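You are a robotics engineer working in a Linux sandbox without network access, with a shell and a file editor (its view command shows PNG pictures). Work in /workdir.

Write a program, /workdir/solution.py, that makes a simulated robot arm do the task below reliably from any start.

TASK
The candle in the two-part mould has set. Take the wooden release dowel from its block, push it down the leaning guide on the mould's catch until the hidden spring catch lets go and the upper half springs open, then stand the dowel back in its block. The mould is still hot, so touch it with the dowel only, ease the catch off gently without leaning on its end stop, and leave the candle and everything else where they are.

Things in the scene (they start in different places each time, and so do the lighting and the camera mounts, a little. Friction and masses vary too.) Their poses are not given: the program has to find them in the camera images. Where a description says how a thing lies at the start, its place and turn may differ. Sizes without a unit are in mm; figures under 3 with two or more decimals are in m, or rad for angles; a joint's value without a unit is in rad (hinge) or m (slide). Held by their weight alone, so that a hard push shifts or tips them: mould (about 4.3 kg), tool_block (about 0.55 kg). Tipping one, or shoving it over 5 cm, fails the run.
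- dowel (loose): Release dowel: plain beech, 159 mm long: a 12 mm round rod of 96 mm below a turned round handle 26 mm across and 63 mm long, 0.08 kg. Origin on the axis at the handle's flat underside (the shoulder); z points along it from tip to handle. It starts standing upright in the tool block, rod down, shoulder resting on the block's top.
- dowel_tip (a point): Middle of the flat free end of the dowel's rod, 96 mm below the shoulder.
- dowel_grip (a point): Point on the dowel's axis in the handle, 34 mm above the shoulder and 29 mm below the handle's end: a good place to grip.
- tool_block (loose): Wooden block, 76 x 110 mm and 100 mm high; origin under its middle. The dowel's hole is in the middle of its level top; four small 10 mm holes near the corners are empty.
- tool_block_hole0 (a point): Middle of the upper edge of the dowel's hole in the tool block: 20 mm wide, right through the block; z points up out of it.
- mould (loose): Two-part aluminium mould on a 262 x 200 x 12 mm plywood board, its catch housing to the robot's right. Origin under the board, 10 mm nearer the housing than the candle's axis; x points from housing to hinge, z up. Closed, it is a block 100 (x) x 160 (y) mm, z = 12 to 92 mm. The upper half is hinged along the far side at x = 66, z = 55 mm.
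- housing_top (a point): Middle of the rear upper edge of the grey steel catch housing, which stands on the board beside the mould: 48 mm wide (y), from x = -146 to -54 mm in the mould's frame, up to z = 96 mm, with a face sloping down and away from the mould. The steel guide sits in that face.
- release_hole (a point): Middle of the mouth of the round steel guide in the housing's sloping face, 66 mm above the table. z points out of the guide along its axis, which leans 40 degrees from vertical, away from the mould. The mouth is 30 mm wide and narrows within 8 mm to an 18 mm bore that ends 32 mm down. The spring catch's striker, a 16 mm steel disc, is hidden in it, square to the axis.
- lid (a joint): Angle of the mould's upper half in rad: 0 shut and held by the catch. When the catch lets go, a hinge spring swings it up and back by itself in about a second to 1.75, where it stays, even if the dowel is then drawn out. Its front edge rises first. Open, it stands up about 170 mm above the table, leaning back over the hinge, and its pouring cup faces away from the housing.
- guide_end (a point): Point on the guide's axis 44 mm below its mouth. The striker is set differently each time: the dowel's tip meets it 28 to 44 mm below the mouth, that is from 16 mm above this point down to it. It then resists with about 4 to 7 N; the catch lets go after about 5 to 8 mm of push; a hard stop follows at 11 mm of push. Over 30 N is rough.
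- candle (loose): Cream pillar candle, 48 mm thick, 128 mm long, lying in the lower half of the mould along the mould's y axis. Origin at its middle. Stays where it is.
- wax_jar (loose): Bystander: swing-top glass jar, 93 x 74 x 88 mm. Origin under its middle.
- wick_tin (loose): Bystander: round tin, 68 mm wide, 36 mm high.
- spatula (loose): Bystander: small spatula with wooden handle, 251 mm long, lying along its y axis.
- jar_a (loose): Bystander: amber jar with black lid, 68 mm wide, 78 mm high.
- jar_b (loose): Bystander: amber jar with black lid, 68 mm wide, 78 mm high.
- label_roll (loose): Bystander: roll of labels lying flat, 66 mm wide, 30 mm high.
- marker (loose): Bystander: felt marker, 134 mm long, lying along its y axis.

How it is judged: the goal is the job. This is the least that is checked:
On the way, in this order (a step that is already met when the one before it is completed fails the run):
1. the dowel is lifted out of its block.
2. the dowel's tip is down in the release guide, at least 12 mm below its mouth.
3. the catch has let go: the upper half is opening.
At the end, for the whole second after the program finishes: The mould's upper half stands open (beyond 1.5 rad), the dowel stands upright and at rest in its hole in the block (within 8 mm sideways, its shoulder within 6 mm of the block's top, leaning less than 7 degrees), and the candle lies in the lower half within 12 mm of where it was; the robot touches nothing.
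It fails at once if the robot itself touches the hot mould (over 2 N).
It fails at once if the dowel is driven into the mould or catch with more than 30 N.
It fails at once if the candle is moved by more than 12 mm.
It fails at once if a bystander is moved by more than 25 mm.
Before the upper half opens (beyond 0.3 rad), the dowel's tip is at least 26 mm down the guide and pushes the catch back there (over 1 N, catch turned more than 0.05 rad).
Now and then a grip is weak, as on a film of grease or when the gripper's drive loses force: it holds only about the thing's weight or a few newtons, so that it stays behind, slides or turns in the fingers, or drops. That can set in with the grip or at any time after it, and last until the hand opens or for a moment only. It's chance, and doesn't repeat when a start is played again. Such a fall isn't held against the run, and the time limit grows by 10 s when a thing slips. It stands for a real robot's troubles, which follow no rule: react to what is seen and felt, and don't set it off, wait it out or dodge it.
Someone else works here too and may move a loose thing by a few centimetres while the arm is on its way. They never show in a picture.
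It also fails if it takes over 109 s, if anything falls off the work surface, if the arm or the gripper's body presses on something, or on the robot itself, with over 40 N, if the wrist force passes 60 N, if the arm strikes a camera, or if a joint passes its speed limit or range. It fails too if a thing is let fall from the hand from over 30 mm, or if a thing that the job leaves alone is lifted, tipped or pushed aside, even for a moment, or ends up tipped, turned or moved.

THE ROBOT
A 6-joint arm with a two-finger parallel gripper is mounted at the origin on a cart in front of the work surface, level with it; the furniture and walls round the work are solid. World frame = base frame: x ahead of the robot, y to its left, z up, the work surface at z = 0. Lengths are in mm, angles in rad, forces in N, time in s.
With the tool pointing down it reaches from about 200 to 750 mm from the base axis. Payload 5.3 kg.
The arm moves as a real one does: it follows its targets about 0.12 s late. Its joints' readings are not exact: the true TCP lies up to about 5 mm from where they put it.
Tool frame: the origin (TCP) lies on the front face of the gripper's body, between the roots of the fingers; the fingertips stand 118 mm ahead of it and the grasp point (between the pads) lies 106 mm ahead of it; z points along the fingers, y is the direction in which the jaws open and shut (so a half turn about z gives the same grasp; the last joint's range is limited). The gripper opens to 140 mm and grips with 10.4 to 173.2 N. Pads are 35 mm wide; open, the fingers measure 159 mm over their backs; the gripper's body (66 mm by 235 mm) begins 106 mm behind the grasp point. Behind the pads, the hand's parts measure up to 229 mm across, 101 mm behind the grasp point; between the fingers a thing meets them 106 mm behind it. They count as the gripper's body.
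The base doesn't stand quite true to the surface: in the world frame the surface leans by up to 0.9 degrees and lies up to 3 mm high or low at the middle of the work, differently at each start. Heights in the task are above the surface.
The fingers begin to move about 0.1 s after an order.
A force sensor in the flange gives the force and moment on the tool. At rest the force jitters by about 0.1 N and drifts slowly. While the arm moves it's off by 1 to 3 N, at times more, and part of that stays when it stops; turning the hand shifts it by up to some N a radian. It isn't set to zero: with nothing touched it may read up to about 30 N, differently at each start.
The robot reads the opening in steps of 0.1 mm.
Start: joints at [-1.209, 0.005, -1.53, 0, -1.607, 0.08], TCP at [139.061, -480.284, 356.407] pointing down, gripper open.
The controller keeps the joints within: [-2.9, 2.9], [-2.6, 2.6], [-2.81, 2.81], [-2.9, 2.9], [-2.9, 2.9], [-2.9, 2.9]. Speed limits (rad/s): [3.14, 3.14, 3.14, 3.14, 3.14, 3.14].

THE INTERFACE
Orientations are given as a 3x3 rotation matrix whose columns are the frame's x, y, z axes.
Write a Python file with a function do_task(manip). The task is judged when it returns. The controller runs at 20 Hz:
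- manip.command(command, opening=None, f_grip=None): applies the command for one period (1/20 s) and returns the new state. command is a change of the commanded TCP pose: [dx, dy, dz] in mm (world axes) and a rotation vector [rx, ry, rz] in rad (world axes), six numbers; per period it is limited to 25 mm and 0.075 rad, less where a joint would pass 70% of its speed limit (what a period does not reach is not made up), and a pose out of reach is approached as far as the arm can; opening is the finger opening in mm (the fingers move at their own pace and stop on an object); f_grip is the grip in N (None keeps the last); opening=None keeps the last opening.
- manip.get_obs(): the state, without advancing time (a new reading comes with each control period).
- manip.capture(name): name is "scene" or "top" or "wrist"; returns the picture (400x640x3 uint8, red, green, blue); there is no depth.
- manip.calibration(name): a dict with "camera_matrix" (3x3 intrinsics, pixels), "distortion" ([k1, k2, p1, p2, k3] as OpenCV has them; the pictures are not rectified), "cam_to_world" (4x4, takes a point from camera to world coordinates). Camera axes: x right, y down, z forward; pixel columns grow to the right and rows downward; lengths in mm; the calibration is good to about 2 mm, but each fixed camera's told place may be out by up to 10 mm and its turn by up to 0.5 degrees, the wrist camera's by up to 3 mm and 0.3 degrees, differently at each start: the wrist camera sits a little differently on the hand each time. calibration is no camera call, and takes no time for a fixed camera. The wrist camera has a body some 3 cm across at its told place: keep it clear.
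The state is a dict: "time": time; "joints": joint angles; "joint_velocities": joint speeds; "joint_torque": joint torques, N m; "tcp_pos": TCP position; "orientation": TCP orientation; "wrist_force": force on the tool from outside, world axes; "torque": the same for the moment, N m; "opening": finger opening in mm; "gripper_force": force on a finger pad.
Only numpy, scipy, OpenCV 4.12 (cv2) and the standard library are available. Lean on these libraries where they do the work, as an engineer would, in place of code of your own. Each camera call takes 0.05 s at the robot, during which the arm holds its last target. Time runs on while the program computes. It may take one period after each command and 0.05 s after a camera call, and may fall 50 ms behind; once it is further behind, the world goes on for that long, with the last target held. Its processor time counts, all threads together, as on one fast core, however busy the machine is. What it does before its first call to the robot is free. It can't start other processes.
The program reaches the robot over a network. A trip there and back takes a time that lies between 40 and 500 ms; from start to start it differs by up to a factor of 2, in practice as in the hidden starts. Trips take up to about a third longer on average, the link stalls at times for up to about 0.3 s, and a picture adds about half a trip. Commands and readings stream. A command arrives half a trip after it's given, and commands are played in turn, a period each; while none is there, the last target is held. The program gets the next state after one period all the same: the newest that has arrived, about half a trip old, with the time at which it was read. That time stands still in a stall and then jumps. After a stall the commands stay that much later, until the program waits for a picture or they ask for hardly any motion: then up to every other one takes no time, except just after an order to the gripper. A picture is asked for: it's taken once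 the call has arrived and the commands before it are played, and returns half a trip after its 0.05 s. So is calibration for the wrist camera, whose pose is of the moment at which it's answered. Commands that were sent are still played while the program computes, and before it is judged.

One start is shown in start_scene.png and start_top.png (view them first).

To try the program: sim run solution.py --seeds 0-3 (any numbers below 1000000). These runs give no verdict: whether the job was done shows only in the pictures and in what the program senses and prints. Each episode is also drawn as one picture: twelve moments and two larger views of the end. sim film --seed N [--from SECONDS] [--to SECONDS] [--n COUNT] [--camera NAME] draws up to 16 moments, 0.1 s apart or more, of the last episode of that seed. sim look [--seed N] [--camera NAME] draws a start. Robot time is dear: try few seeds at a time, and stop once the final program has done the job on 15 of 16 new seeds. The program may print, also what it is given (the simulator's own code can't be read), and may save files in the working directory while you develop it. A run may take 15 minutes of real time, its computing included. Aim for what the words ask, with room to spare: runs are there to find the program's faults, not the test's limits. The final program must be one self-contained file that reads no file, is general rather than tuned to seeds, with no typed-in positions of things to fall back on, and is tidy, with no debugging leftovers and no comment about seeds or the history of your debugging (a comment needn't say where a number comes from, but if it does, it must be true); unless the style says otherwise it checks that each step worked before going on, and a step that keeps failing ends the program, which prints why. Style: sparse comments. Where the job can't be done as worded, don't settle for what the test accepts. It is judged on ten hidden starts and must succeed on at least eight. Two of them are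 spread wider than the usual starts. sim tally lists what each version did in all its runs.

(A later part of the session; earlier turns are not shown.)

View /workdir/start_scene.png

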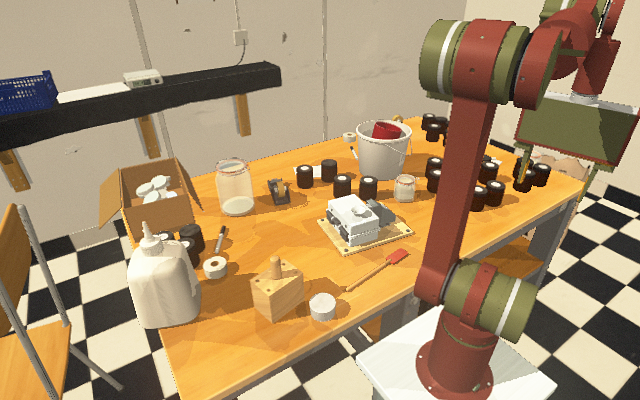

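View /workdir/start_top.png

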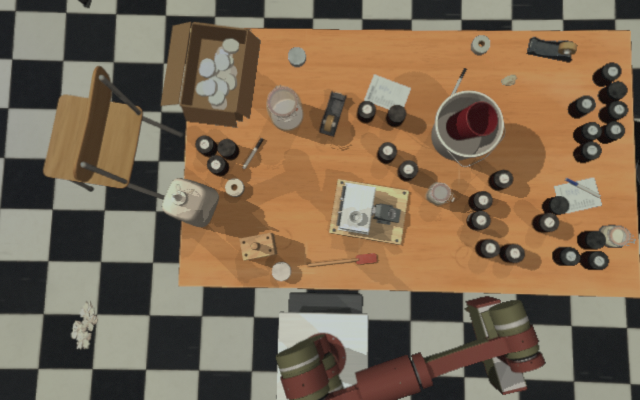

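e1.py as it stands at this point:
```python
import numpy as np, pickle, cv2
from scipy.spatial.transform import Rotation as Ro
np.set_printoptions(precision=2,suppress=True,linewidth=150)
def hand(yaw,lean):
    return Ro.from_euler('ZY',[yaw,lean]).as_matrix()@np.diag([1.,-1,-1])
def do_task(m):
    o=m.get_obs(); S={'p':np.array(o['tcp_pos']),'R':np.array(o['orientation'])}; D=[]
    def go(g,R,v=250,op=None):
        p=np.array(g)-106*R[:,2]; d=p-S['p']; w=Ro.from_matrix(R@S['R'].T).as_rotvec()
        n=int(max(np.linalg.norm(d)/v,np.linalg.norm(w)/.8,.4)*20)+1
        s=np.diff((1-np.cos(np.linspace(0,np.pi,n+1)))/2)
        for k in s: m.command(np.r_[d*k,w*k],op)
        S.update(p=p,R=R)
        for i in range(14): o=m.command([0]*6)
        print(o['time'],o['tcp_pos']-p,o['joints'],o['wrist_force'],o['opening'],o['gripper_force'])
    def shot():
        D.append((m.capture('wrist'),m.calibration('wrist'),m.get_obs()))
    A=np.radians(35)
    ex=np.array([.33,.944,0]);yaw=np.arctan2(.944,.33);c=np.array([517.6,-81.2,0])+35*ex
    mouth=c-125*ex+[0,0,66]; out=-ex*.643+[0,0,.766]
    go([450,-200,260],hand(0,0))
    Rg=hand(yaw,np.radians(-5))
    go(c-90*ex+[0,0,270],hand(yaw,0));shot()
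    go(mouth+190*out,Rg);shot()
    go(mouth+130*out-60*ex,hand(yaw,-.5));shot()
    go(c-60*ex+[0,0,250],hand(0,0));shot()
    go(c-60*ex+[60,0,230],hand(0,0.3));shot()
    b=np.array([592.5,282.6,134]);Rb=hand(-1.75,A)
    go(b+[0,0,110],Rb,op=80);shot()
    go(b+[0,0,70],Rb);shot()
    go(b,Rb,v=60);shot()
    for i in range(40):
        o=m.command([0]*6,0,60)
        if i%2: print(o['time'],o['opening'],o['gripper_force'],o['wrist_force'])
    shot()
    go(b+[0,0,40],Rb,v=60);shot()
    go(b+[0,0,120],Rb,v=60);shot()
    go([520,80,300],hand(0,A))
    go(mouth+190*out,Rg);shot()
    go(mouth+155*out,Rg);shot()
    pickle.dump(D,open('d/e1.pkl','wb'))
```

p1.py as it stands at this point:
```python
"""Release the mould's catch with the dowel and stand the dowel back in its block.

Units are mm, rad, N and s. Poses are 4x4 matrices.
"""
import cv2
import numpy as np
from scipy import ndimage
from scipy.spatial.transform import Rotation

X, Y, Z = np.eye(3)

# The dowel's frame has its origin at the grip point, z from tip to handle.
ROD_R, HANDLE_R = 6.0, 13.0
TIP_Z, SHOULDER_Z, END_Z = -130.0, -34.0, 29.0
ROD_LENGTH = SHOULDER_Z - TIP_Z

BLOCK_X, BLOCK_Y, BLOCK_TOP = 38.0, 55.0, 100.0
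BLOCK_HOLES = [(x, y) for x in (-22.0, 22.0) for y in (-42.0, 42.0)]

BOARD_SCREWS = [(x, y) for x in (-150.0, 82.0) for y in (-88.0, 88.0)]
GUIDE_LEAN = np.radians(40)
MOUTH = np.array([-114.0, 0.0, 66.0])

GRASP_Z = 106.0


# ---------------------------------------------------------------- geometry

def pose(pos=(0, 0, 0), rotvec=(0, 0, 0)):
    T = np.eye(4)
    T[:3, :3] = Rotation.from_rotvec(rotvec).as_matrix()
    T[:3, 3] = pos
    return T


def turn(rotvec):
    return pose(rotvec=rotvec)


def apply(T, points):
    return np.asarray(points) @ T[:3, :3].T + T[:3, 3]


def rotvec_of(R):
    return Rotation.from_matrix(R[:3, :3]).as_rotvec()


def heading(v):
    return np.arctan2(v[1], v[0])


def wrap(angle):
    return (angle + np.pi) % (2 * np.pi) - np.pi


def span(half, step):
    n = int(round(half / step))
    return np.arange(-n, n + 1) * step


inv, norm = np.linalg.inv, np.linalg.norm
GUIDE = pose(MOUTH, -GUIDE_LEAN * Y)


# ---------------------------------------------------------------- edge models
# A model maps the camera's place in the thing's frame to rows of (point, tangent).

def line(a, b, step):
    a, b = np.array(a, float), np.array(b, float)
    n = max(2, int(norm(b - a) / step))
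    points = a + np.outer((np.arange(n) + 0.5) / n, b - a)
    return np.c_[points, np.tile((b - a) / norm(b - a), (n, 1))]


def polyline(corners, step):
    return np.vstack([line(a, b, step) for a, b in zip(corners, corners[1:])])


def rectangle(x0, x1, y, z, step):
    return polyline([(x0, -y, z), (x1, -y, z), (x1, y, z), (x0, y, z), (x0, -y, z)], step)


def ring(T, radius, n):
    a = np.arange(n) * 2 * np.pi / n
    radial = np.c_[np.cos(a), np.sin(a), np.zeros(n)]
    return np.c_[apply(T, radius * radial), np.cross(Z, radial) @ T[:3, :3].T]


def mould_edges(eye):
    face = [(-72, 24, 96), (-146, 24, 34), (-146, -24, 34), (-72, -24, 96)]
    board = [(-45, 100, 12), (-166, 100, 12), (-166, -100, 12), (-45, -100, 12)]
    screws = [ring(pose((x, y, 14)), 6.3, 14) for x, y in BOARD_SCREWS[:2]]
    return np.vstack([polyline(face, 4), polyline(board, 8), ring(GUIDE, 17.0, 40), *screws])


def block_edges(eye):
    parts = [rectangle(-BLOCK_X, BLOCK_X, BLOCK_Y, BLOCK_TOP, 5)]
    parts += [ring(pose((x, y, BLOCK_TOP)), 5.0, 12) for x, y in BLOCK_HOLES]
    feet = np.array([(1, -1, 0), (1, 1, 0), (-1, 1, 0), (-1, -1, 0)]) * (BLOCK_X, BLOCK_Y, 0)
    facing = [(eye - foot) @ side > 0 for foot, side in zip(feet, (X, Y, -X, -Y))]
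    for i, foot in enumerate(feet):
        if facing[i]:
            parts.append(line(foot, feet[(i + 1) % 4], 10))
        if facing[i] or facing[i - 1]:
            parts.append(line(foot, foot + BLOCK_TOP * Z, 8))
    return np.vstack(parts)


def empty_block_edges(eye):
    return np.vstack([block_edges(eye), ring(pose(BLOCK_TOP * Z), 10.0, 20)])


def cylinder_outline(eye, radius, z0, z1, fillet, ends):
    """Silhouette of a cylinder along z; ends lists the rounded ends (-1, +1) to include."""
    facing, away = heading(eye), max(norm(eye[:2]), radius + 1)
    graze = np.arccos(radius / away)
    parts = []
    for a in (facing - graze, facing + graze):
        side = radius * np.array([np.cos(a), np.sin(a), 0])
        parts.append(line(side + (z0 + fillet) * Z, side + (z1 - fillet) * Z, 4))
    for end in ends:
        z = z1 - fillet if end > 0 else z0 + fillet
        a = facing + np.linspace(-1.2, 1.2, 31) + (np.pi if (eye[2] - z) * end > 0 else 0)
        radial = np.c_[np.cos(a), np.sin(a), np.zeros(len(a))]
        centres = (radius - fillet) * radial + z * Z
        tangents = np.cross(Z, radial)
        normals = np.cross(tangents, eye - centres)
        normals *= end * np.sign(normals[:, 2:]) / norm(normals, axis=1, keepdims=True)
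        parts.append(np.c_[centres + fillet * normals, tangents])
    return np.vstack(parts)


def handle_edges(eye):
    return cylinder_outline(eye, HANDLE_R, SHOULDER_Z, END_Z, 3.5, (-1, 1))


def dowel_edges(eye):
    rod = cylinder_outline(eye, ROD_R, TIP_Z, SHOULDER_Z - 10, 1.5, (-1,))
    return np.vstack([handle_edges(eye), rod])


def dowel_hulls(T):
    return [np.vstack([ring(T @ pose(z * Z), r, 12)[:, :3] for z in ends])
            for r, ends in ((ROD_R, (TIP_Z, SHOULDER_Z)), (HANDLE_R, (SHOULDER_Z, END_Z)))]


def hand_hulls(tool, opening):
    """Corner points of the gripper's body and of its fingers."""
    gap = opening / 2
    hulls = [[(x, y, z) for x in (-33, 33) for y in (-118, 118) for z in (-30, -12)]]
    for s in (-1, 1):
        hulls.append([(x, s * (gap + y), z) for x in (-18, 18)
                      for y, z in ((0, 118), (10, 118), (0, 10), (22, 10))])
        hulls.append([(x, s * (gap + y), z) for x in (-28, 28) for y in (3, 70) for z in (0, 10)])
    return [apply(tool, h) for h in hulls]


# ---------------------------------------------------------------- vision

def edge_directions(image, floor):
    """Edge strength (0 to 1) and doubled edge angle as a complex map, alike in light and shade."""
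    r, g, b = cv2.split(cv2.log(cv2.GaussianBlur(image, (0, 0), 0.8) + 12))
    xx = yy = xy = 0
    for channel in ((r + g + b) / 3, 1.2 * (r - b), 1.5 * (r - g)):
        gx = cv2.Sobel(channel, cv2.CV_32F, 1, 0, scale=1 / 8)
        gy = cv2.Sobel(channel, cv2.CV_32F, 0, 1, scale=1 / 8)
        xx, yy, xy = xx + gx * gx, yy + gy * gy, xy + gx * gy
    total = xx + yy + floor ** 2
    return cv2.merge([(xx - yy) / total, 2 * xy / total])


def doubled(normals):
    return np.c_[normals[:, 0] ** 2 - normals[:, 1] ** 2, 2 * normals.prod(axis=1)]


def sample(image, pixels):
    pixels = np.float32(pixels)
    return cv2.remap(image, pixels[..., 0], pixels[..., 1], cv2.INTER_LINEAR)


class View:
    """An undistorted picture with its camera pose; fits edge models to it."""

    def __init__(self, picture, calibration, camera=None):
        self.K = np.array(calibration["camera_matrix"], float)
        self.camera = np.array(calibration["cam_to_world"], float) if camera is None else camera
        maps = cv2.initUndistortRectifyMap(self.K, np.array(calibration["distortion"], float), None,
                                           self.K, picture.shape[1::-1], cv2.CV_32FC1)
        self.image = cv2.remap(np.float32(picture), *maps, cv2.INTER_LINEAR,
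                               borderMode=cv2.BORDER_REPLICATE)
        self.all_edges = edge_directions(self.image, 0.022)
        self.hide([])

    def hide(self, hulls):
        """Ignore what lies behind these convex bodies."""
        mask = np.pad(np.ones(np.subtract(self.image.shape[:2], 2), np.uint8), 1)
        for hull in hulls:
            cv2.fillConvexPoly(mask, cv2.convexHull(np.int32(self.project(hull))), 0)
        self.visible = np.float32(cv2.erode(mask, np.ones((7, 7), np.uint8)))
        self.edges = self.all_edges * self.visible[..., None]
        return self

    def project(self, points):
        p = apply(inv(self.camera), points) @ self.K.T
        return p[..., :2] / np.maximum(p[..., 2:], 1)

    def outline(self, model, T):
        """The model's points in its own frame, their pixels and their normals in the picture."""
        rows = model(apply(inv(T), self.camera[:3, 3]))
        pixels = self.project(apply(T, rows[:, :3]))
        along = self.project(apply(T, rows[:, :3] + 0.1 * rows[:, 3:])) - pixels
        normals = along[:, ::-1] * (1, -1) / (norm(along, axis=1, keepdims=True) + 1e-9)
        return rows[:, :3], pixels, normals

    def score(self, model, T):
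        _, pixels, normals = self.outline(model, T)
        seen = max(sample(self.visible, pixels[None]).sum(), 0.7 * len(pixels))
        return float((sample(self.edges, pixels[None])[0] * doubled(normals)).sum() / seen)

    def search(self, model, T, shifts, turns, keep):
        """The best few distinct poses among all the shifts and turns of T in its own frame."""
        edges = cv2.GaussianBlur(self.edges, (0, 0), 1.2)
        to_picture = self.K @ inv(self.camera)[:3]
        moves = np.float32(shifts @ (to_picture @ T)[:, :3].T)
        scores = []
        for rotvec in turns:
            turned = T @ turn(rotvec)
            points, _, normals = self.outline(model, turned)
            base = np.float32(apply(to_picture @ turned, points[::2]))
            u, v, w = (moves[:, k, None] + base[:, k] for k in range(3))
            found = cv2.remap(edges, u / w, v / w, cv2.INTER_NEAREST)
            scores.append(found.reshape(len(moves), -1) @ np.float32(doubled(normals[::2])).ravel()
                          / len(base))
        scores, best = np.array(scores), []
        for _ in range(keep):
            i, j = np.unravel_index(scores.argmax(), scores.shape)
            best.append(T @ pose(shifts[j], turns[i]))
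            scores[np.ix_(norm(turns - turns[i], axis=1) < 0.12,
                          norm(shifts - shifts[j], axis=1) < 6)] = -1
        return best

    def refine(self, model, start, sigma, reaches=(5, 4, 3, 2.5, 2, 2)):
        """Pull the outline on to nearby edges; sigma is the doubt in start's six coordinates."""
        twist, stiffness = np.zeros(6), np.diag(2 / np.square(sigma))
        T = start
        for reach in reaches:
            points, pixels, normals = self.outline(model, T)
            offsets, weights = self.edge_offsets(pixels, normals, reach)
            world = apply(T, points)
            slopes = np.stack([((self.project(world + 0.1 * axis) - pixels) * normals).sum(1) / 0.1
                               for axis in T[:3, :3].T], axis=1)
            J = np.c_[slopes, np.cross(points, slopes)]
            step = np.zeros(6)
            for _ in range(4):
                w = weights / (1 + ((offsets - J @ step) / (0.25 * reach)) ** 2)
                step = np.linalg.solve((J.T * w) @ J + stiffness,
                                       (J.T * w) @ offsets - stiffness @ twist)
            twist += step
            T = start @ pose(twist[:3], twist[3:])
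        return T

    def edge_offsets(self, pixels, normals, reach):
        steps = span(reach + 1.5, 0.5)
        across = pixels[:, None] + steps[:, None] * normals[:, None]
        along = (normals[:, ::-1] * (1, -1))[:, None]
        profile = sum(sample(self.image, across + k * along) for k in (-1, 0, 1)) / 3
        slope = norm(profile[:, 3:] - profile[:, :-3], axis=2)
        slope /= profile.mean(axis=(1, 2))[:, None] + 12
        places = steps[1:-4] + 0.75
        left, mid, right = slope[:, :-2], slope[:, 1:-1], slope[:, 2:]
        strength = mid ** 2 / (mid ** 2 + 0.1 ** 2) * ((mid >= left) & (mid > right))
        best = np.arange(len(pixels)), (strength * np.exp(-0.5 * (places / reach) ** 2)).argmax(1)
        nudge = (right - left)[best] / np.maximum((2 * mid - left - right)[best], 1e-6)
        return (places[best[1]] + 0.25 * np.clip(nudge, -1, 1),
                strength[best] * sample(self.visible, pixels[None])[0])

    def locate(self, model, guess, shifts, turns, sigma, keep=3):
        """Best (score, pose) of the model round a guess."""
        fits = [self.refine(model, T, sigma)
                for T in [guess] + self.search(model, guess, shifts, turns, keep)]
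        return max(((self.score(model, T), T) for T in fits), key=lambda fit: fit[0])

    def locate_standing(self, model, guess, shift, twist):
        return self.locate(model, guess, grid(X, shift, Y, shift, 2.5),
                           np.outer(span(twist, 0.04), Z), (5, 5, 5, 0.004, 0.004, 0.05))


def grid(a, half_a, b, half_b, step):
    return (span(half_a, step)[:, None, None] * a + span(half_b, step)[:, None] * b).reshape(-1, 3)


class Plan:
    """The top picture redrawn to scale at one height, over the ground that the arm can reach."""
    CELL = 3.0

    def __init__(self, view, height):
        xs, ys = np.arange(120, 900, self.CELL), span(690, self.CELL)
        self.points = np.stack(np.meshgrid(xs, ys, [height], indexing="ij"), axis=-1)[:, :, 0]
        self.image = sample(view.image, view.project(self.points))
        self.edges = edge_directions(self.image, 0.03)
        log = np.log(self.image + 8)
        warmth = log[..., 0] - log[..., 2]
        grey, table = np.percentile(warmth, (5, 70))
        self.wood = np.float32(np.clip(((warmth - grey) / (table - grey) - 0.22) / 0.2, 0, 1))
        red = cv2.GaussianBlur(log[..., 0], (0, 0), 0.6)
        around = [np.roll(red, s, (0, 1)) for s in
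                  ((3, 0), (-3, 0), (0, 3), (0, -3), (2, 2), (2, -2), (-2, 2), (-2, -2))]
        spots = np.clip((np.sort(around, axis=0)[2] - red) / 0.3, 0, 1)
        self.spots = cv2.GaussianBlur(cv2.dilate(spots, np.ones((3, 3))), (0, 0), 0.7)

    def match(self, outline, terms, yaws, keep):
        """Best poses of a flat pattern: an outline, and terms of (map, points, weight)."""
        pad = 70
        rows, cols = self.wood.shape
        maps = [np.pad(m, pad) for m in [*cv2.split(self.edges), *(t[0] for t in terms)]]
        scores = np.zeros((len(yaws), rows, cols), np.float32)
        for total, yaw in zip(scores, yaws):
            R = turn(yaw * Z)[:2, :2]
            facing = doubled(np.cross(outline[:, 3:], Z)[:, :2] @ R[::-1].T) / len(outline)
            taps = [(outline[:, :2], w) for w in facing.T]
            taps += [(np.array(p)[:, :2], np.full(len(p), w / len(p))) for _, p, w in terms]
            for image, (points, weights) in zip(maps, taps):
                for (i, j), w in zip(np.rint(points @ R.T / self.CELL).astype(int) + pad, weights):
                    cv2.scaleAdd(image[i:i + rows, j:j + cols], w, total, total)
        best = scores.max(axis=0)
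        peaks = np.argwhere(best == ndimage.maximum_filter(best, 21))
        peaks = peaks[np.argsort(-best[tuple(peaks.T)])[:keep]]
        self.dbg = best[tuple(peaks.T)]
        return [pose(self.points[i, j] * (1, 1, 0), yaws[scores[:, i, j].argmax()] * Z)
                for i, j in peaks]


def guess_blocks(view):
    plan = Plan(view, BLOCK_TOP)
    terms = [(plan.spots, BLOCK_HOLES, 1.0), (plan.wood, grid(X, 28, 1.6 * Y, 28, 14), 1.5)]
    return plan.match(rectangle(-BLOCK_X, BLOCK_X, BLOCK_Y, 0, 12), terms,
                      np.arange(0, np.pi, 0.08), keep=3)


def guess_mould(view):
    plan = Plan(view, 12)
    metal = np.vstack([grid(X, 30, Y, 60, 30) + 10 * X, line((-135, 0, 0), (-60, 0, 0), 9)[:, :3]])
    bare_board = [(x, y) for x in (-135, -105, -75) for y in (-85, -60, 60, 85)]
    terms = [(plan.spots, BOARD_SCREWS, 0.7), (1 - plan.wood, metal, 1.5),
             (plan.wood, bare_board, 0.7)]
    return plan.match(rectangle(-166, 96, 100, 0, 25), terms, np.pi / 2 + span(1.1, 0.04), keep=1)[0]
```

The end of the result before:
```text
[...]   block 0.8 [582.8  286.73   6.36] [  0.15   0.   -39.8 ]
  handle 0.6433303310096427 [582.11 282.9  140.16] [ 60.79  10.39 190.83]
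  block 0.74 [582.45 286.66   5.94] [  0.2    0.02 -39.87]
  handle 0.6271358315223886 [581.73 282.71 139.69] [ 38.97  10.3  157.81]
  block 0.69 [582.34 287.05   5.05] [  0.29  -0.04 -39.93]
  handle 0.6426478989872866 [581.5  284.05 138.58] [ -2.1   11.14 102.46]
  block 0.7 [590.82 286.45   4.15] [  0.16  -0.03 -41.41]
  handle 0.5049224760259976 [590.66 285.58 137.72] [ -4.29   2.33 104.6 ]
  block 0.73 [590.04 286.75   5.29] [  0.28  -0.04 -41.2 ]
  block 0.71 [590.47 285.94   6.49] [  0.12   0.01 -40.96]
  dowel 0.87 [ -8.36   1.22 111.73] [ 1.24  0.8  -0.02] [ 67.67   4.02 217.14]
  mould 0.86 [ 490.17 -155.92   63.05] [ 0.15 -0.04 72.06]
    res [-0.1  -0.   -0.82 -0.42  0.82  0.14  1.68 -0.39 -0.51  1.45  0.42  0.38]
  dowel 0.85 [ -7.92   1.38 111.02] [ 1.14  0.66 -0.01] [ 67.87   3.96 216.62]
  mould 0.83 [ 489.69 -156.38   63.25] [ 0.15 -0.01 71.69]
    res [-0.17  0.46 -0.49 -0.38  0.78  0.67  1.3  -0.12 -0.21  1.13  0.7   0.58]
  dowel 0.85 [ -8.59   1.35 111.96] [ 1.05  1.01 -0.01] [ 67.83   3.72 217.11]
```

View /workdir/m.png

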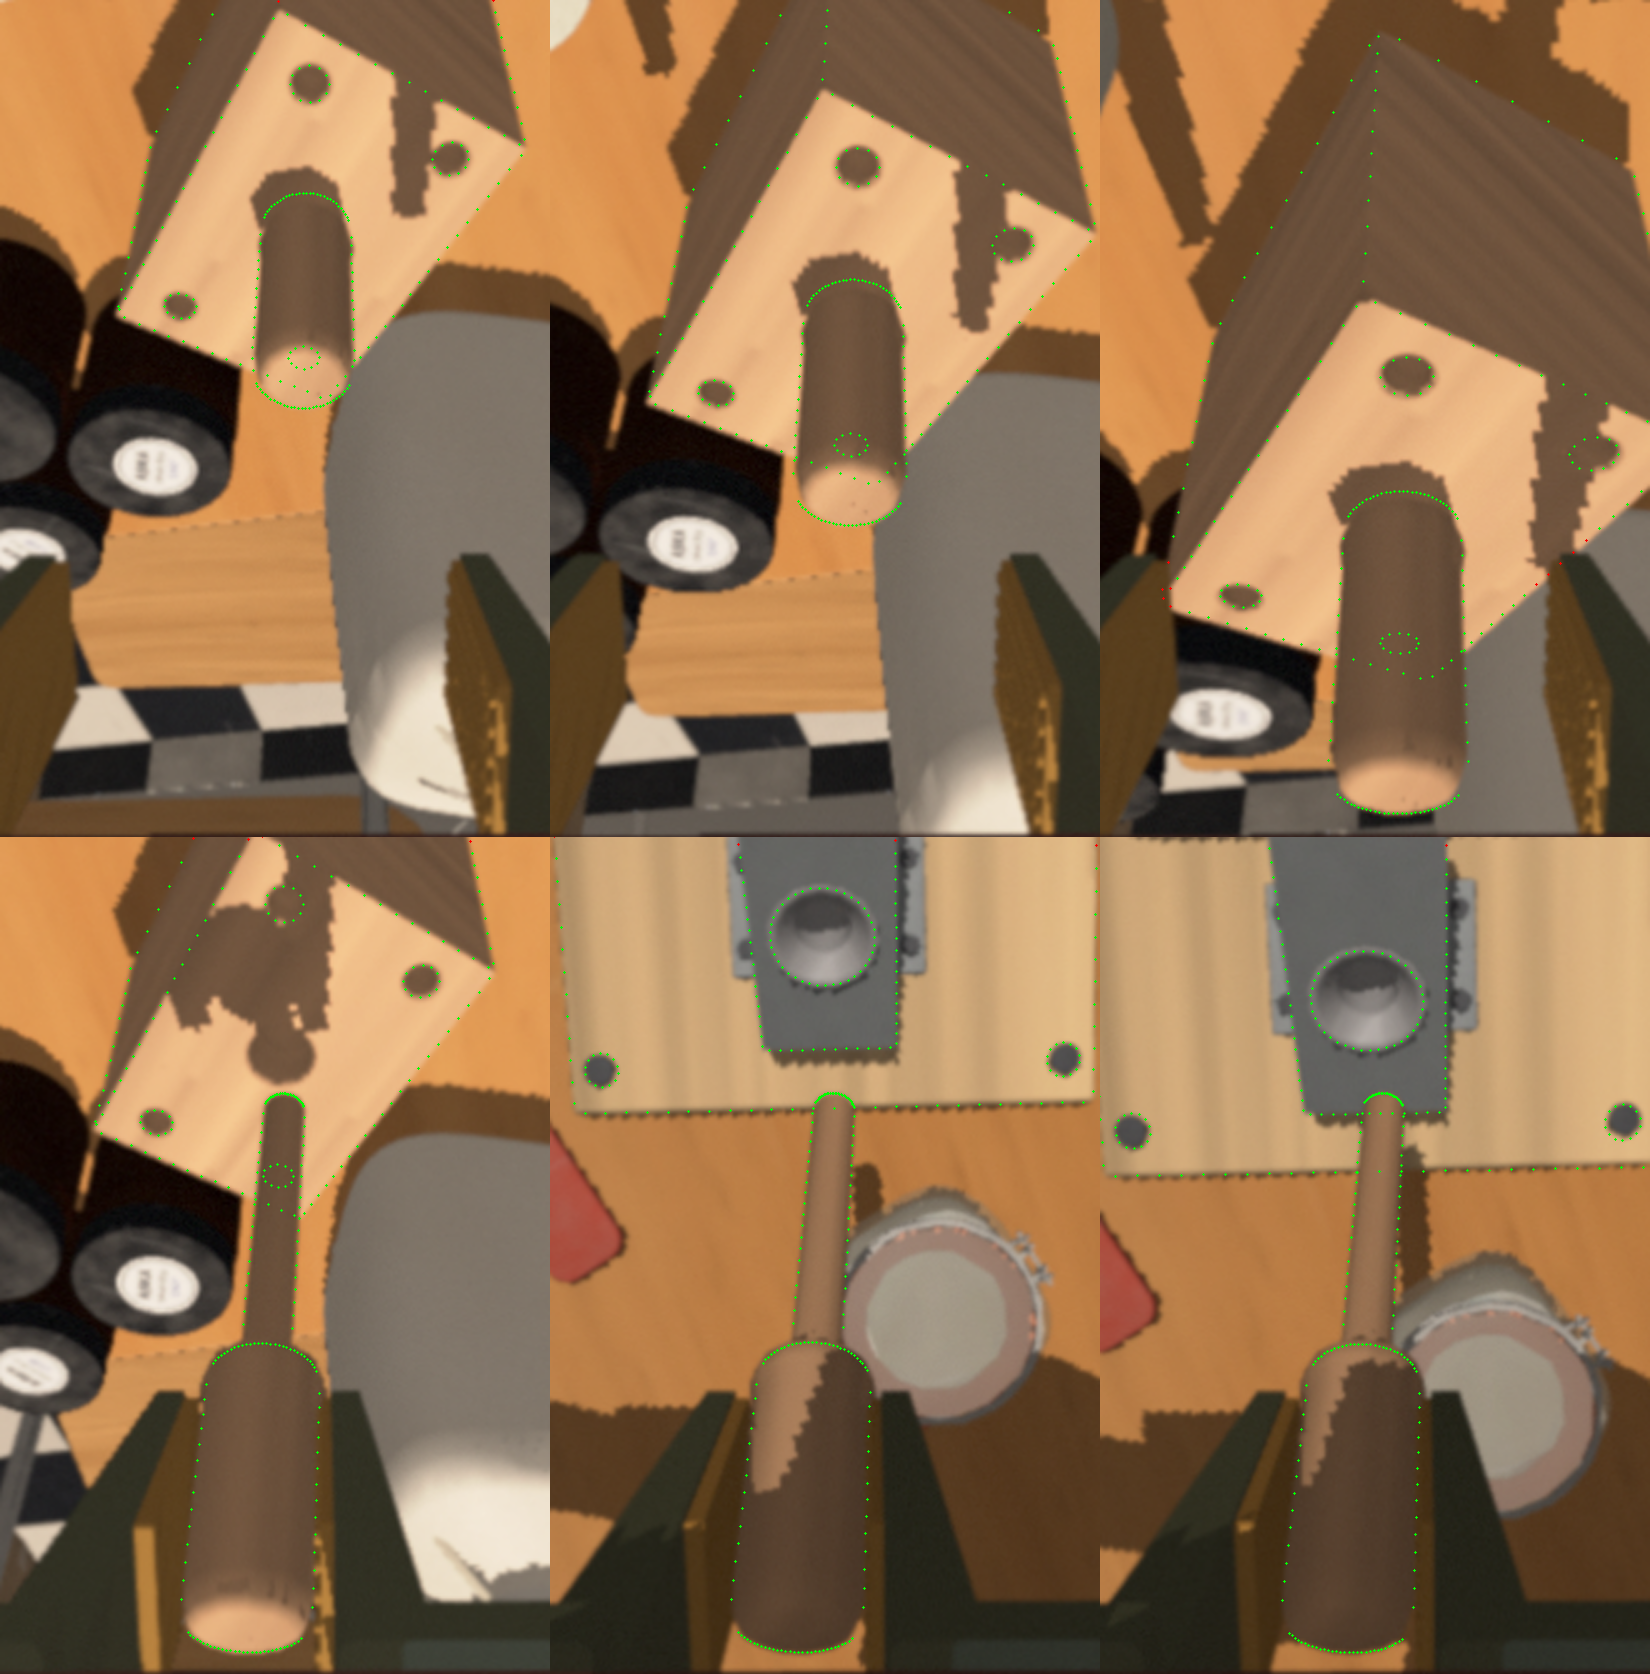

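```bash
cd /workdir; python3 - <<'E'
s=open('e1.py').read()
a=s.index("    go([450,-200")
s=s[:a]+'''    b=np.array([456,-288,134.])
    go([350,-400,260],hand(0,0))
    go(b+[0,0,90],hand(1.57,.3));shot()
    go(b+[0,0,0],hand(1.57,A),v=100);shot()
    go(b+[0,-45,10],hand(1.57,.8),v=100);shot()
    pickle.dump(D,open('d/e2.pkl','wb'))
'''
open('e2.py','w').write(s)
E
sim run e2.py --seeds 2
cat > t5.py <<'E'
from p1 import *
import pickle
np.set_printoptions(precision=2,suppress=True,linewidth=150)
exec(open('t4.py').read().split("O=[]")[1].split("for i,(im")[0])
O=[]
for f,i,g in(('e2',0,(456,-288,.35)),('e2',1,(456,-288,.35)),('e2',2,(456,-288,.35)),('e1',7,(590,285,-.7))):
    im,c,o=pickle.load(open(f'd/{f}.pkl','rb'))[i]
    T=np.eye(4);T[:3,:3]=o['orientation'];T[:3,3]=o['tcp_pos']
    v=View(im,c).hide(hand_hulls(T,o['opening']))
    s,M=v.locate_standing(block_edges,pose((*g[:2],0),g[2]*Z),55,.2);H=M@pose(134*Z)
    print(s,M[:3,3],apply(inv(H),v.camera[:3,3]),(inv(H)@v.refine(handle_edges,H,(3,3,.1,.001,.001,.001)))[:3,3])
    p=v.project(H[:3,3]).astype(int);v.image=255*(v.image/255)**.7
    O.append(draw(v,[(handle_edges,H)],p[0]-50,min(max(p[1]-90,0),200),100,200,4))
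cv2.imwrite('m.png',np.hstack(O))
E
python3 t5.py
```

View /workdir/m.png

```text
seed 2: ran (12.42 s)
  peaks (forces smoothed over 0.04 s; joint_speed as a share of its limit): {'wrist_N': 1.05, 'joint_speed': 0.25}
  printed:
    2.175 [-0.43 -0.42  1.57] [-0.78  0.08 -1.43  0.   -1.63 -0.78] [-0.71 -0.6  -7.68] 140.26999999999998 0.0
    4.7333 [-0.01 -0.06 -0.26] [-0.27 -0.03 -1.68 -0.29 -1.41 -1.8 ] [-2.11 -0.49 -7.79] 140.26999999999998 0.0
    7.7333 [ 0.14 -0.12  1.6 ] [-0.05 -0.02 -2.02 -0.66 -1.2  -1.35] [-2.29 -0.51 -8.5 ] 140.26999999999998 0.0
    9.925 [-0.18  0.    0.26] [-0.03  0.02 -2.08 -0.88 -1.19 -1.19] [-2.61 -0.23 -9.38] 140.26999999999998 0.0
seed 2 drawn, picture: /workdir/pics/film_3_2.png
1 run
0.836539420458568 [ 445.62 -286.43   -5.71] [ 70.64 120.05 258.03] [ 0.08  0.2  -0.  ]
0.5543475768967967 [ 444.41 -286.26   -5.06] [ 85.88 159.9  117.25] [ 1.68  3.   -0.01]
0.5008604754995626 [ 443.94 -287.14   -4.85] [ 77.81 134.86  91.25] [ 0.04 -0.02  0.  ]
0.6902115622864167 [582.34 287.07   5.02] [  85.49 -160.92  108.62] [ 1.68 -3.07 -0.02]
```

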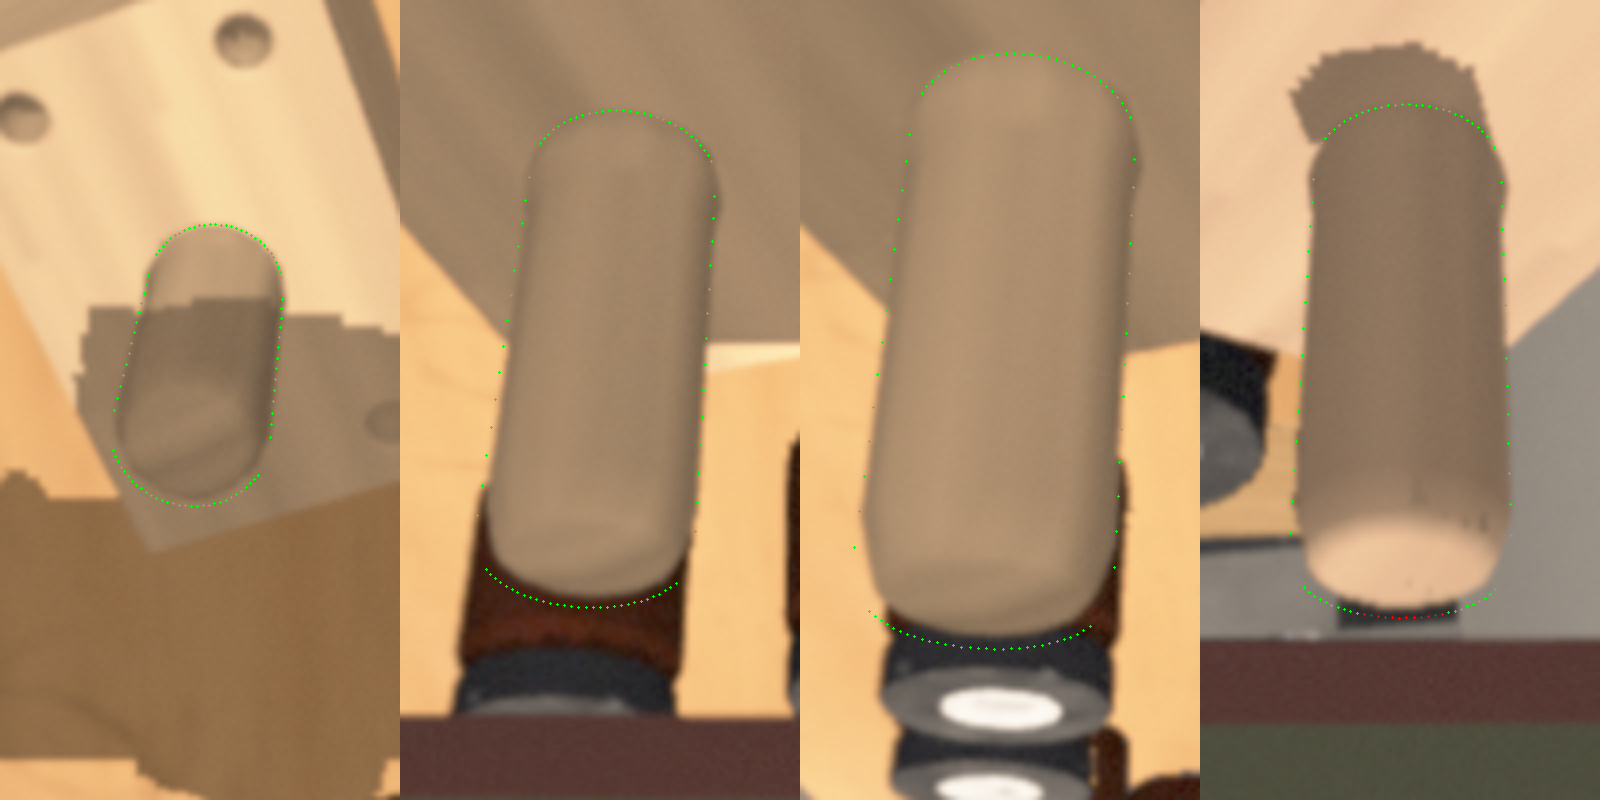

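```bash
cd /workdir; python3 - <<'E'
s=open('p1.py').read()
a=s.index("def cylinder_outline");b=s.index("def dowel_hulls")
s=s[:a]+'''def cylinder_sides(eye, radius, z0, z1):
    graze = np.arccos(radius / max(norm(eye[:2]), radius + 1))
    sides = [radius * np.array([np.cos(a), np.sin(a), 0])
             for a in (heading(eye) - graze, heading(eye) + graze)]
    return np.vstack([line(side + z0 * Z, side + z1 * Z, 4) for side in sides])


def cylinder_end(eye, radius, z, outward, fillet):
    """Silhouette of the rounded end that faces up (outward = 1) or down (-1) the z axis."""
    z -= outward * fillet
    a = heading(eye) + np.linspace(-1.2, 1.2, 31) + (np.pi if (eye[2] - z) * outward > 0 else 0)
    radial = np.c_[np.cos(a), np.sin(a), np.zeros(len(a))]
    centres = (radius - fillet) * radial + z * Z
    tangents = np.cross(Z, radial)
    normals = np.cross(tangents, eye - centres)
    normals *= outward * np.sign(normals[:, 2:]) / norm(normals, axis=1, keepdims=True)
    return np.c_[centres + fillet * normals, tangents]


def handle_edges(eye):
    return np.vstack([cylinder_sides(eye, 12.6, SHOULDER_Z + 8, END_Z - 7),
                      cylinder_end(eye, 12.6, END_Z, 1, 6.3),
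                      cylinder_end(eye, HANDLE_R, SHOULDER_Z, -1, 3.5)])


def dowel_edges(eye):
    return np.vstack([handle_edges(eye), cylinder_sides(eye, ROD_R, TIP_Z + 2, SHOULDER_Z - 12),
                      cylinder_end(eye, ROD_R, TIP_Z, -1, 1.5)])


'''+s[b:]
s=s.replace("        self.dbg = best[tuple(peaks.T)]\n","")
open('p1.py','w').write(s)
E
cat > p2.py <<'E'


# ---------------------------------------------------------------- arm

PERIOD = 0.05
FLIP = np.diag([1.0, -1.0, -1.0, 1.0])
SHOULDER_HEIGHT, WRIST_BEHIND_GRASP, ARM_REACH = 252.0, 417.0, 880.0
GRIP_FORCE = 30.0
SLANT = np.radians(35)
SLANTED_GRIP = turn(SLANT * Y) @ FLIP


class Failure(Exception):
    """A step cannot be made to work."""


class Dropped(Exception):
    """The dowel has left the fingers."""


class Arm:
    """Moves the hand frame: the tool frame shifted to the grasp point."""

    def __init__(self, manip):
        self.manip = manip
        self.lens = manip.calibration("wrist")
        self.state = manip.get_obs()
        self.mount = inv(self.tool) @ np.array(self.lens["cam_to_world"])
        self.target = self.home = self.hand
        self.carrying = False

    @property
    def tool(self):
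        T = pose(self.state["tcp_pos"])
        T[:3, :3] = self.state["orientation"]
        return T

    @property
    def hand(self):
        return self.tool @ pose(GRASP_Z * Z)

    @property
    def force(self):
        return np.array(self.state["wrist_force"])

    def step(self, target, opening=None):
        shift = apply(target, -GRASP_Z * Z) - apply(self.target, -GRASP_Z * Z)
        spin = rotvec_of(target @ inv(self.target))
        self.target = target
        self.state = self.manip.command(np.r_[shift, spin], opening,
                                        None if opening is None else GRIP_FORCE)
        if self.carrying and self.state["opening"] < ROD_R:
            self.carrying = False
            raise Dropped

    def hold(self, seconds):
        """Stand still; returns the mean force."""
        forces = []
        for _ in range(round(seconds / PERIOD)):
            self.step(self.target)
            forces.append(self.force)
        return np.mean(forces, axis=0)

    def path(self, goals, speed, spin=1.1):
        """Smooth hand poses through the goals, a period apart, with the last joint kept in range."""
        def coordinates(T):
            yaw, lean, roll = Rotation.from_matrix((T @ FLIP)[:3, :3]).as_euler("ZYX")
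            bearing = heading(apply(T, -WRIST_BEHIND_GRASP * Z))
            return np.r_[T[:3, 3], bearing + wrap(yaw - bearing), lean, roll]

        knots = np.array([coordinates(T) for T in [self.target, *goals]])
        legs = np.diff(knots, axis=0)
        times = np.maximum(norm(legs[:, :3], axis=1) / speed, norm(legs[:, 3:], axis=1) / spin)
        times = np.r_[0, np.cumsum(times + 1e-6)]
        ticks = np.linspace(0, times[-1], int(times[-1] / PERIOD) + 2)
        window = np.hanning(int(np.clip(5 + speed / 30, 5, 14)))[1:-1]
        steps = [np.convolve(np.diff(np.interp(ticks, times, k)), window / window.sum())
                 for k in knots.T]
        return [pose(c[:3], Rotation.from_euler("ZYX", c[3:]).as_rotvec()) @ FLIP
                for c in knots[0] + np.cumsum(steps, axis=1).T]

    def move(self, *goals, speed=250.0, stop=None):
        """Go through the goals; False if stop() cut the move short."""
        for target in self.path(goals, speed):
            self.step(target)
            if stop is not None and stop():
                return False
        return True

    def set_fingers(self, opening):
        """Open or close the fingers and wait until they have stopped."""
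        self.carrying = False
        before = self.state["opening"]
        self.step(self.target, opening)
        last = self.state
        for _ in range(50):
            self.step(self.target)
            now = self.state
            if abs(now["opening"] - last["opening"]) > 0.25 or abs(now["opening"] - before) < 1:
                last = now
            if abs(now["opening"] - opening) < 2 or now["time"] - last["time"] > 0.15:
                break

    def look(self):
        self.hold(0.35)
        picture = self.manip.capture("wrist")
        self.step(self.target)
        view = View(picture, self.lens, self.tool @ self.mount)
        return view.hide(self.hulls())

    def hulls(self):
        return hand_hulls(self.tool, self.state["opening"])

    def look_from_top(self):
        return View(self.manip.capture("top"), self.manip.calibration("top"))


# ---------------------------------------------------------------- the job

class Job:
    def __init__(self, manip):
        self.arm = Arm(manip)
        self.first_view = self.arm.look_from_top()
        self.mould = guess_mould(self.first_view)
        self.block = guess_blocks(self.first_view)[0]
        self.grip = SLANTED_GRIP

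    def standing(self, lift=0.0, aside=0.0):
        yaw = np.pi / 2 if self.block[1, 3] < self.mould[1, 3] else -np.pi / 2
        return pose(apply(self.block, (BLOCK_TOP - SHOULDER_Z) * Z), yaw * Z) @ pose((aside, 0, lift))

    def in_guide(self, depth):
        return self.mould @ GUIDE @ pose((-TIP_Z - depth) * Z)

    def hand_for(self, dowel):
        return dowel @ inv(self.grip)

    def see_block(self, view, model):
        score, self.block = view.locate_standing(model, self.block, 60, 0.4)
        print('block', round(score,2), self.block[:3, 3], np.degrees(rotvec_of(self.block)))

    def see_mould(self, view):
        score, self.mould = view.locate_standing(mould_edges, self.mould, 60, 0.25)
        print('mould', round(score,2), apply(self.mould,MOUTH), np.degrees(rotvec_of(self.mould)))

    def see_grip(self, view):
        arm = self.arm
        view.hide(arm.hulls()[:1])
        G = arm.hand @ self.grip
        A = view.refine(dowel_edges, G, (0.5, 3, 0.5, .005, .005, .001))
        s, B = view.locate(dowel_edges, G, grid(X, 16, Z, 44, 2), np.outer(span(.7, .025), Y), (3, 3, 3, .005, .03, .001))
        for n, T in (('prior', G), ('tight', A), ('free', B)):
            d = inv(G) @ T
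            print('  grip', n, round(view.score(dowel_edges, T), 2), d[:3, 3], np.degrees(rotvec_of(d)), apply(d, TIP_Z * Z) - TIP_Z * Z)
        self.grip = inv(arm.hand) @ A
        view.hide(arm.hulls() + dowel_hulls(A))
        return view

    def run(self):
        arm = self.arm
        both = lambda eye: np.vstack([block_edges(eye), handle_edges(eye - 134 * Z) + np.r_[134 * Z, 0, 0, 0]])
        arm.step(arm.target, 90)
        arm.move(pose(30 * Z) @ arm.target, self.hand_for(self.standing(110, 50)), speed=350)
        self.see_block(arm.look(), both)
        arm.move(self.hand_for(self.standing(60)))
        self.see_block(arm.look(), both)
        arm.move(self.hand_for(self.standing()), speed=100)
        self.see_block(arm.look(), both)
        arm.set_fingers(0)
        self.grip = inv(arm.hand) @ self.standing()
        print(self.grip[:3,3])
        arm.carrying = True
        arm.move(self.hand_for(self.standing(125)), speed=100)
        self.see_grip(arm.look())
        arm.move(pose(40 * Z) @ arm.target, pose(80 * Z) @ self.hand_for(self.in_guide(30)), pose(40 * Z) @ self.hand_for(self.in_guide(20)))
        self.see_mould(self.see_grip(arm.look()))
        arm.move(self.hand_for(self.in_guide(-14)), speed=80)
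        self.see_mould(self.see_grip(arm.look()))
        arm.move(self.hand_for(self.in_guide(-8)), speed=30)
        arm.hold(0.6)
        f0 = arm.hold(0.2)
        Gd = self.mould @ GUIDE
        def rd():
            tip = apply(inv(Gd) @ arm.hand @ self.grip, TIP_Z * Z)
            f = (arm.force - f0) @ Gd[:3, :3]
            PUSH.append(np.r_[arm.state['time'], tip, f, apply(inv(Gd) @ arm.target @ self.grip, TIP_Z * Z)[2]])
            return -tip[2], f
        arm.move(self.hand_for(self.in_guide(20)), speed=12, stop=lambda: norm(rd()[1]) > 6)
        arm.move(self.hand_for(self.in_guide(50)), speed=5, stop=lambda: rd()[1][2] > 3)
        c = rd()[0]
        print('contact', c)
        arm.move(self.hand_for(self.in_guide(c + 8.5)), speed=3, stop=lambda: norm(rd()[1]) > 14)
        for _ in range(30):
            arm.hold(0.05); rd()
        arm.look_from_top(); self.see_grip(arm.look())
        arm.move(self.hand_for(self.in_guide(-20)), speed=40, stop=lambda: rd() is None)
        self.see_grip(arm.look())
        arm.move(pose(130 * Z) @ arm.target, self.hand_for(self.standing(200, 20)), self.hand_for(self.standing(130, 20)))
        self.see_block(self.see_grip(arm.look()), empty_block_edges)
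        arm.move(self.hand_for(self.standing(110)), speed=80)
        self.see_block(self.see_grip(arm.look()), empty_block_edges)
        Gd = self.standing() @ pose(TIP_Z * Z); f0 = arm.hold(0.2)
        arm.move(self.hand_for(self.standing(103)), self.hand_for(self.standing(85)), speed=20, stop=lambda: norm(rd()[1]) > 8)
        arm.move(self.hand_for(self.standing(5)), speed=60, stop=lambda: norm(rd()[1]) > 8)
        arm.move(self.hand_for(self.standing(-3)), speed=3, stop=lambda: rd()[1][2] > 4)
        for _ in range(15):
            arm.hold(0.05); rd()
        arm.set_fingers(80)
        arm.move(pose(80 * Z) @ arm.target, speed=120)
        self.see_block(arm.look(), both)


def do_task(manip):
    Job(manip).run()
E
sed -i 's/pose(80 \* Z) @ self.hand_for(self.in_guide(30)), pose(40 \* Z) @ self.hand_for(self.in_guide(20))/pose(80 * Z) @ self.hand_for(self.in_guide(-20)), pose(50 * Z) @ self.hand_for(self.in_guide(-10))/' p2.py
cat > tail.py <<'E'

import pickle, time as _t
np.set_printoptions(precision=1,suppress=True,linewidth=150)
PUSH=[]
class _Log:
    def __init__(s,m): s.m=m;s.S=[];s.P=[];s.C={}
    def command(s,c,opening=None,f_grip=None):
        o=s.m.command(c,opening,f_grip);s.S.append((np.array(c),opening,o));return o
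    def get_obs(s): return s.m.get_obs()
    def capture(s,n):
        p=s.m.capture(n);s.P.append((n,p,len(s.S)));return p
    def calibration(s,n):
        s.C[n]=s.m.calibration(n);return s.C[n]
_do=do_task
def do_task(m):
    L=_Log(m)
    try: _do(L)
    finally:
        n='d/r_%d.pkl'%(int(L.P[0][1].astype(int).sum())%100000);print(n)
        pickle.dump(dict(S=L.S,P=L.P,C=L.C,PUSH=PUSH),open(n,'wb'))
E
cat p1.py p2.py tail.py > dev.py; sim run dev.py --seeds 1-3
```

```text
seed 1: ran (49.09 s, 1.07 s of it while the program computed)
  peaks (forces smoothed over 0.04 s; joint_speed as a share of its limit): {'wrist_N': 8.91, 'joint_speed': 0.45}
  printed:
    block 0.7 [546.1 293.6  -0.4] [  0.4  -0.2 159.7]
    block 0.59 [545.4 292.7  -0.3] [  0.6  -0.3 159.6]
    block 0.64 [545.1 292.6  -0.4] [  0.8  -0.5 159.6]
    [0.5 0.1 0.3]
      grip prior 0.56 [ 0. -0.  0.] [ 0.  0. -0.] [-0. -0.  0.]
      grip tight 0.61 [-0.2  0.7 -0. ] [-0.5  0.2 -0. ] [-0.6 -0.4 -0. ]
      grip free 0.65 [-0.4  0.8 -0.2] [-0.5  0.9 -0. ] [-2.5 -0.3 -0.1]
      grip prior 0.86 [-0.  0.  0.] [ 0. -0. -0.] [-0.  0.  0.]
      grip tight 0.87 [-0.4  0.2 -0.2] [-0.1  0.4  0. ] [-1.4 -0.  -0.2]
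      grip free 0.87 [-1.7  0.4 -1. ] [-0.2  0.2 -0. ] [-2.2 -0.  -1. ]
    mould 0.75 [ 602.8 -106.4   62.3] [  0.2   0.2 102. ]
      grip prior 0.83 [0. 0. 0.] [-0.  0. -0.] [ 0. -0. -0.]
      grip tight 0.84 [-0.1  0.  -0.1] [-0.   0.1 -0. ] [-0.2 -0.  -0.1]
      grip free 0.85 [-7.3  0.9 -3.7] [-0.3 -2.1 -0. ] [-2.5  0.3 -3.6]
    mould 0.78 [ 602.7 -106.2   61.8] [  0.2   0.3 102. ]
    contact 31.00886975602127
      grip prior 0.6 [0. 0. 0.] [-0. -0.  0.] [ 0. -0.  0.]
      grip tight 0.6 [-0.1  0.  -0. ] [-0.1  0.1 -0. ] [-0.3 -0.2 -0. ]
      grip free 0.73 [1.3 0.4 1.6] [ 0.4  9.3 -0. ] [-19.7   1.2   3.3]
      grip prior 0.84 [0. 0. 0.] [-0.  0.  0.] [ 0. -0.  0.]
      grip tight 0.84 [-0. -0. -0.] [ 0.1  0.  -0. ] [-0.   0.2 -0. ]
      grip free 0.85 [-1.3  0.2 -0.8] [ 0.  -0.4  0. ] [-0.4  0.2 -0.8]
      grip prior 0.7 [-0. -0. -0.] [-0. -0.  0.] [-0. -0. -0.]
      grip tight 0.69 [ 0.1 -0.1  0.1] [ 0.  -0.1 -0. ] [ 0.3 -0.1  0.1]
      grip free 0.71 [-5.7  0.5 -2.9] [-0.4 -4.9 -0. ] [ 5.4 -0.4 -2.4]
    block 0.61 [545.3 294.4   0.1] [  0.9  -0.5 159.7]
      grip prior 0.64 [ 0. -0.  0.] [ 0. -0.  0.] [ 0. -0.  0.]
      grip tight 0.64 [ 0.1 -0.   0. ] [-0. -0. -0.] [ 0.1 -0.1  0. ]
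      grip free 0.63 [ 0.4 -0.1  0.2] [-0.   0.1 -0. ] [ 0.1 -0.1  0.2]
    block 0.61 [545.2 293.4   0.2] [  1.   -0.5 159.8]
    block 0.6 [545.1 292.7   0.9] [  1.2  -0.6 160. ]
    d/r_69498.pkl
seed 2: ran (48.92 s, 0.98 s of it while the program computed)
  peaks (forces smoothed over 0.04 s; joint_speed as a share of its limit): {'wrist_N': 10.93, 'joint_speed': 0.41}
  printed:
    block 0.55 [ 444.9 -286.1   -5.1] [ 0.   0.  19.3]
    block 0.56 [ 444.3 -286.5   -5.6] [ 0.   0.1 19.4]
    block 0.57 [ 444.3 -286.5   -5.4] [ 0.1 -0.  19.2]
    [ 0.2 -0.2  0.2]
      grip prior 0.45 [0. 0. 0.] [-0.  0. -0.] [ 0. -0.  0.]
      grip tight 0.66 [-0.1 -1.9  0.3] [ 0.3 -0.1 -0. ] [ 0.1 -1.3  0.3]
      grip free 0.69 [-5.8 -1.3 -2.5] [ 0. -4.  0.] [ 3.3 -1.3 -2.2]
      grip prior 0.8 [-0.  0.  0.] [ 0. -0. -0.] [0. 0. 0.]
      grip tight 0.8 [-0.  -0.1 -0.3] [0.1 0.  0. ] [-0.1  0.2 -0.3]
      grip free 0.86 [-5.   0.6 -2.8] [-0.  -1.5 -0. ] [-1.6  0.5 -2.8]
    mould 0.88 [ 592.2 -182.7   55.8] [ 0.1 -0.2 88.3]
      grip prior 0.8 [-0. -0. -0.] [ 0. -0. -0.] [-0. -0. -0.]
      grip tight 0.8 [-0.1  0.1 -0.1] [0.  0.1 0. ] [-0.3  0.2 -0.1]
      grip free 0.86 [-5.9  0.8 -3. ] [-0.1 -1.7 -0. ] [-2.1  0.6 -2.9]
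    mould 0.89 [ 592.4 -182.6   57.1] [ 0.1 -0.4 88.5]
    contact 34.54846591456702
      grip prior 0.5 [0. 0. 0.] [0. 0. 0.] [0. 0. 0.]
      grip tight 0.5 [-0.1 -0.1 -0.2] [-0.   0.1  0. ] [-0.3 -0.2 -0.2]
      grip free 0.67 [ 2.4  0.6 -1.2] [ 0.1 11.9 -0. ] [-24.5   0.8   1.7]
      grip prior 0.79 [ 0. -0.  0.] [-0.  0.  0.] [ 0. -0.  0.]
      grip tight 0.79 [-0.1  0.1  0. ] [ 0. -0.  0.] [0.  0.2 0. ]
      grip free 0.85 [-7.6  1.  -3.6] [-0.2 -2.4 -0. ] [-2.2  0.6 -3.4]
      grip prior 0.6 [-0. -0.  0.] [-0. -0.  0.] [-0. -0.  0.]
      grip tight 0.61 [ 0.  -0.2  0.3] [ 0.1 -0.1 -0. ] [ 0.2 -0.   0.3]
      grip free 0.61 [-5.   0.3 -2.2] [-0.3 -6.5 -0. ] [ 9.8 -0.5 -1.3]
    block 0.52 [ 445.2 -285.7   -5.1] [ 0.1 -0.  19.4]
      grip prior 0.59 [0. 0. 0.] [ 0. -0.  0.] [-0.  0.  0.]
      grip tight 0.59 [ 0.1 -0.   0.1] [ 0. -0. -0.] [0.2 0.  0.1]
      grip free 0.6 [-6.9  0.4 -3.4] [-0.4 -9.5 -0. ] [14.5 -0.6 -1.6]
    block 0.53 [ 444.6 -286.1   -5. ] [ 0.  -0.  19.2]
    block 0.52 [ 445.2 -285.4   -4.7] [ 0.1  0.2 18.8]
    d/r_691.pkl
seed 3: ran (46.64 s, 1.07 s of it while the program computed)
  peaks (forces smoothed over 0.04 s; joint_speed as a share of its limit): {'wrist_N': 9.82, 'joint_speed': 0.42}
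  printed:
    block 0.8 [ 437.7 -251.8   -6.9] [-0.1 -0.2 21.5]
    block 0.67 [ 437.8 -252.    -7.1] [-0.3 -0.3 21.7]
    block 0.66 [ 438.1 -251.8   -6.7] [-0.3 -0.4 21.5]
    [ 0.3  0.1 -0.2]
      grip prior 0.67 [-0.  0. -0.] [ 0. -0.  0.] [-0. -0. -0.]
      grip tight 0.76 [-0.2 -1.1  0. ] [0.2 0.2 0. ] [-0.7 -0.5  0. ]
      grip free 0.78 [-4.3 -0.6 -1.9] [ 0.1 -0.9  0. ] [-2.2 -0.4 -1.9]
      grip prior 0.82 [0. 0. 0.] [-0.  0. -0.] [0. 0. 0.]
      grip tight 0.82 [ 0.   0.  -0.4] [-0.   0.1 -0. ] [-0.2 -0.1 -0.4]
      grip free 0.83 [-0.8  0.1 -0.8] [-0.1 -0.1 -0. ] [-0.5 -0.1 -0.8]
    mould 0.86 [ 665.  -150.1   59.8] [-0.  -0.2 90.6]
      grip prior 0.82 [0. 0. 0.] [-0. -0. -0.] [ 0. -0.  0.]
      grip tight 0.83 [-0.1 -0.1  0. ] [ 0.   0.1 -0. ] [-0.3  0.   0. ]
      grip free 0.83 [-2.6  0.3 -1.3] [-0.1 -0.7 -0. ] [-1.1  0.1 -1.2]
    mould 0.85 [ 665.4 -149.9   60.5] [-0.1 -0.4 90.4]
    contact 34.65364684881361
      grip prior 0.55 [-0.  0.  0.] [-0. -0.  0.] [-0. -0.  0.]
      grip tight 0.55 [-0.   0.1 -0.1] [-0.1  0.   0. ] [-0.1 -0.1 -0.1]
      grip free 0.67 [2.9 0.2 2.5] [ 0.4 10.9 -0. ] [-21.6   1.2   4.8]
      grip prior 0.82 [-0.  0. -0.] [-0. -0. -0.] [-0. -0. -0.]
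      grip tight 0.82 [-0.1 -0.   0. ] [ 0. -0.  0.] [0.  0.1 0. ]
      grip free 0.83 [-2.4  0.2 -1.1] [-0.  -0.8 -0. ] [-0.7  0.2 -1.1]
      grip prior 0.73 [-0.  0. -0.] [ 0.  0. -0.] [-0.  0. -0.]
      grip tight 0.73 [-0.  -0.   0.2] [-0.  -0.1  0. ] [ 0.1 -0.   0.2]
      grip free 0.74 [-1.1  0.1 -0.3] [-0.  -0.5 -0. ] [ 0.   0.  -0.3]
    block 0.77 [ 438.3 -251.5   -6.7] [-0.3 -0.4 21.5]
      grip prior 0.7 [0. 0. 0.] [ 0.  0. -0.] [0. 0. 0.]
      grip tight 0.71 [0.1 0.  0. ] [ 0.1 -0.1  0. ] [0.3 0.1 0. ]
      grip free 0.71 [-1.3  0.2 -0.6] [-0. -1. -0.] [ 1.1  0.1 -0.6]
    block 0.59 [ 437.9 -251.8   -6.8] [-0.3 -0.4 21.6]
    block 0.66 [ 438.5 -251.4   -6.7] [-0.3 -0.4 21.4]
    d/r_37852.pkl
seed 1 drawn, picture: /workdir/pics/film_6_1.png
seed 2 drawn, picture: /workdir/pics/film_6_2.png
seed 3 drawn, picture: /workdir/pics/film_6_3.png
3 run
```

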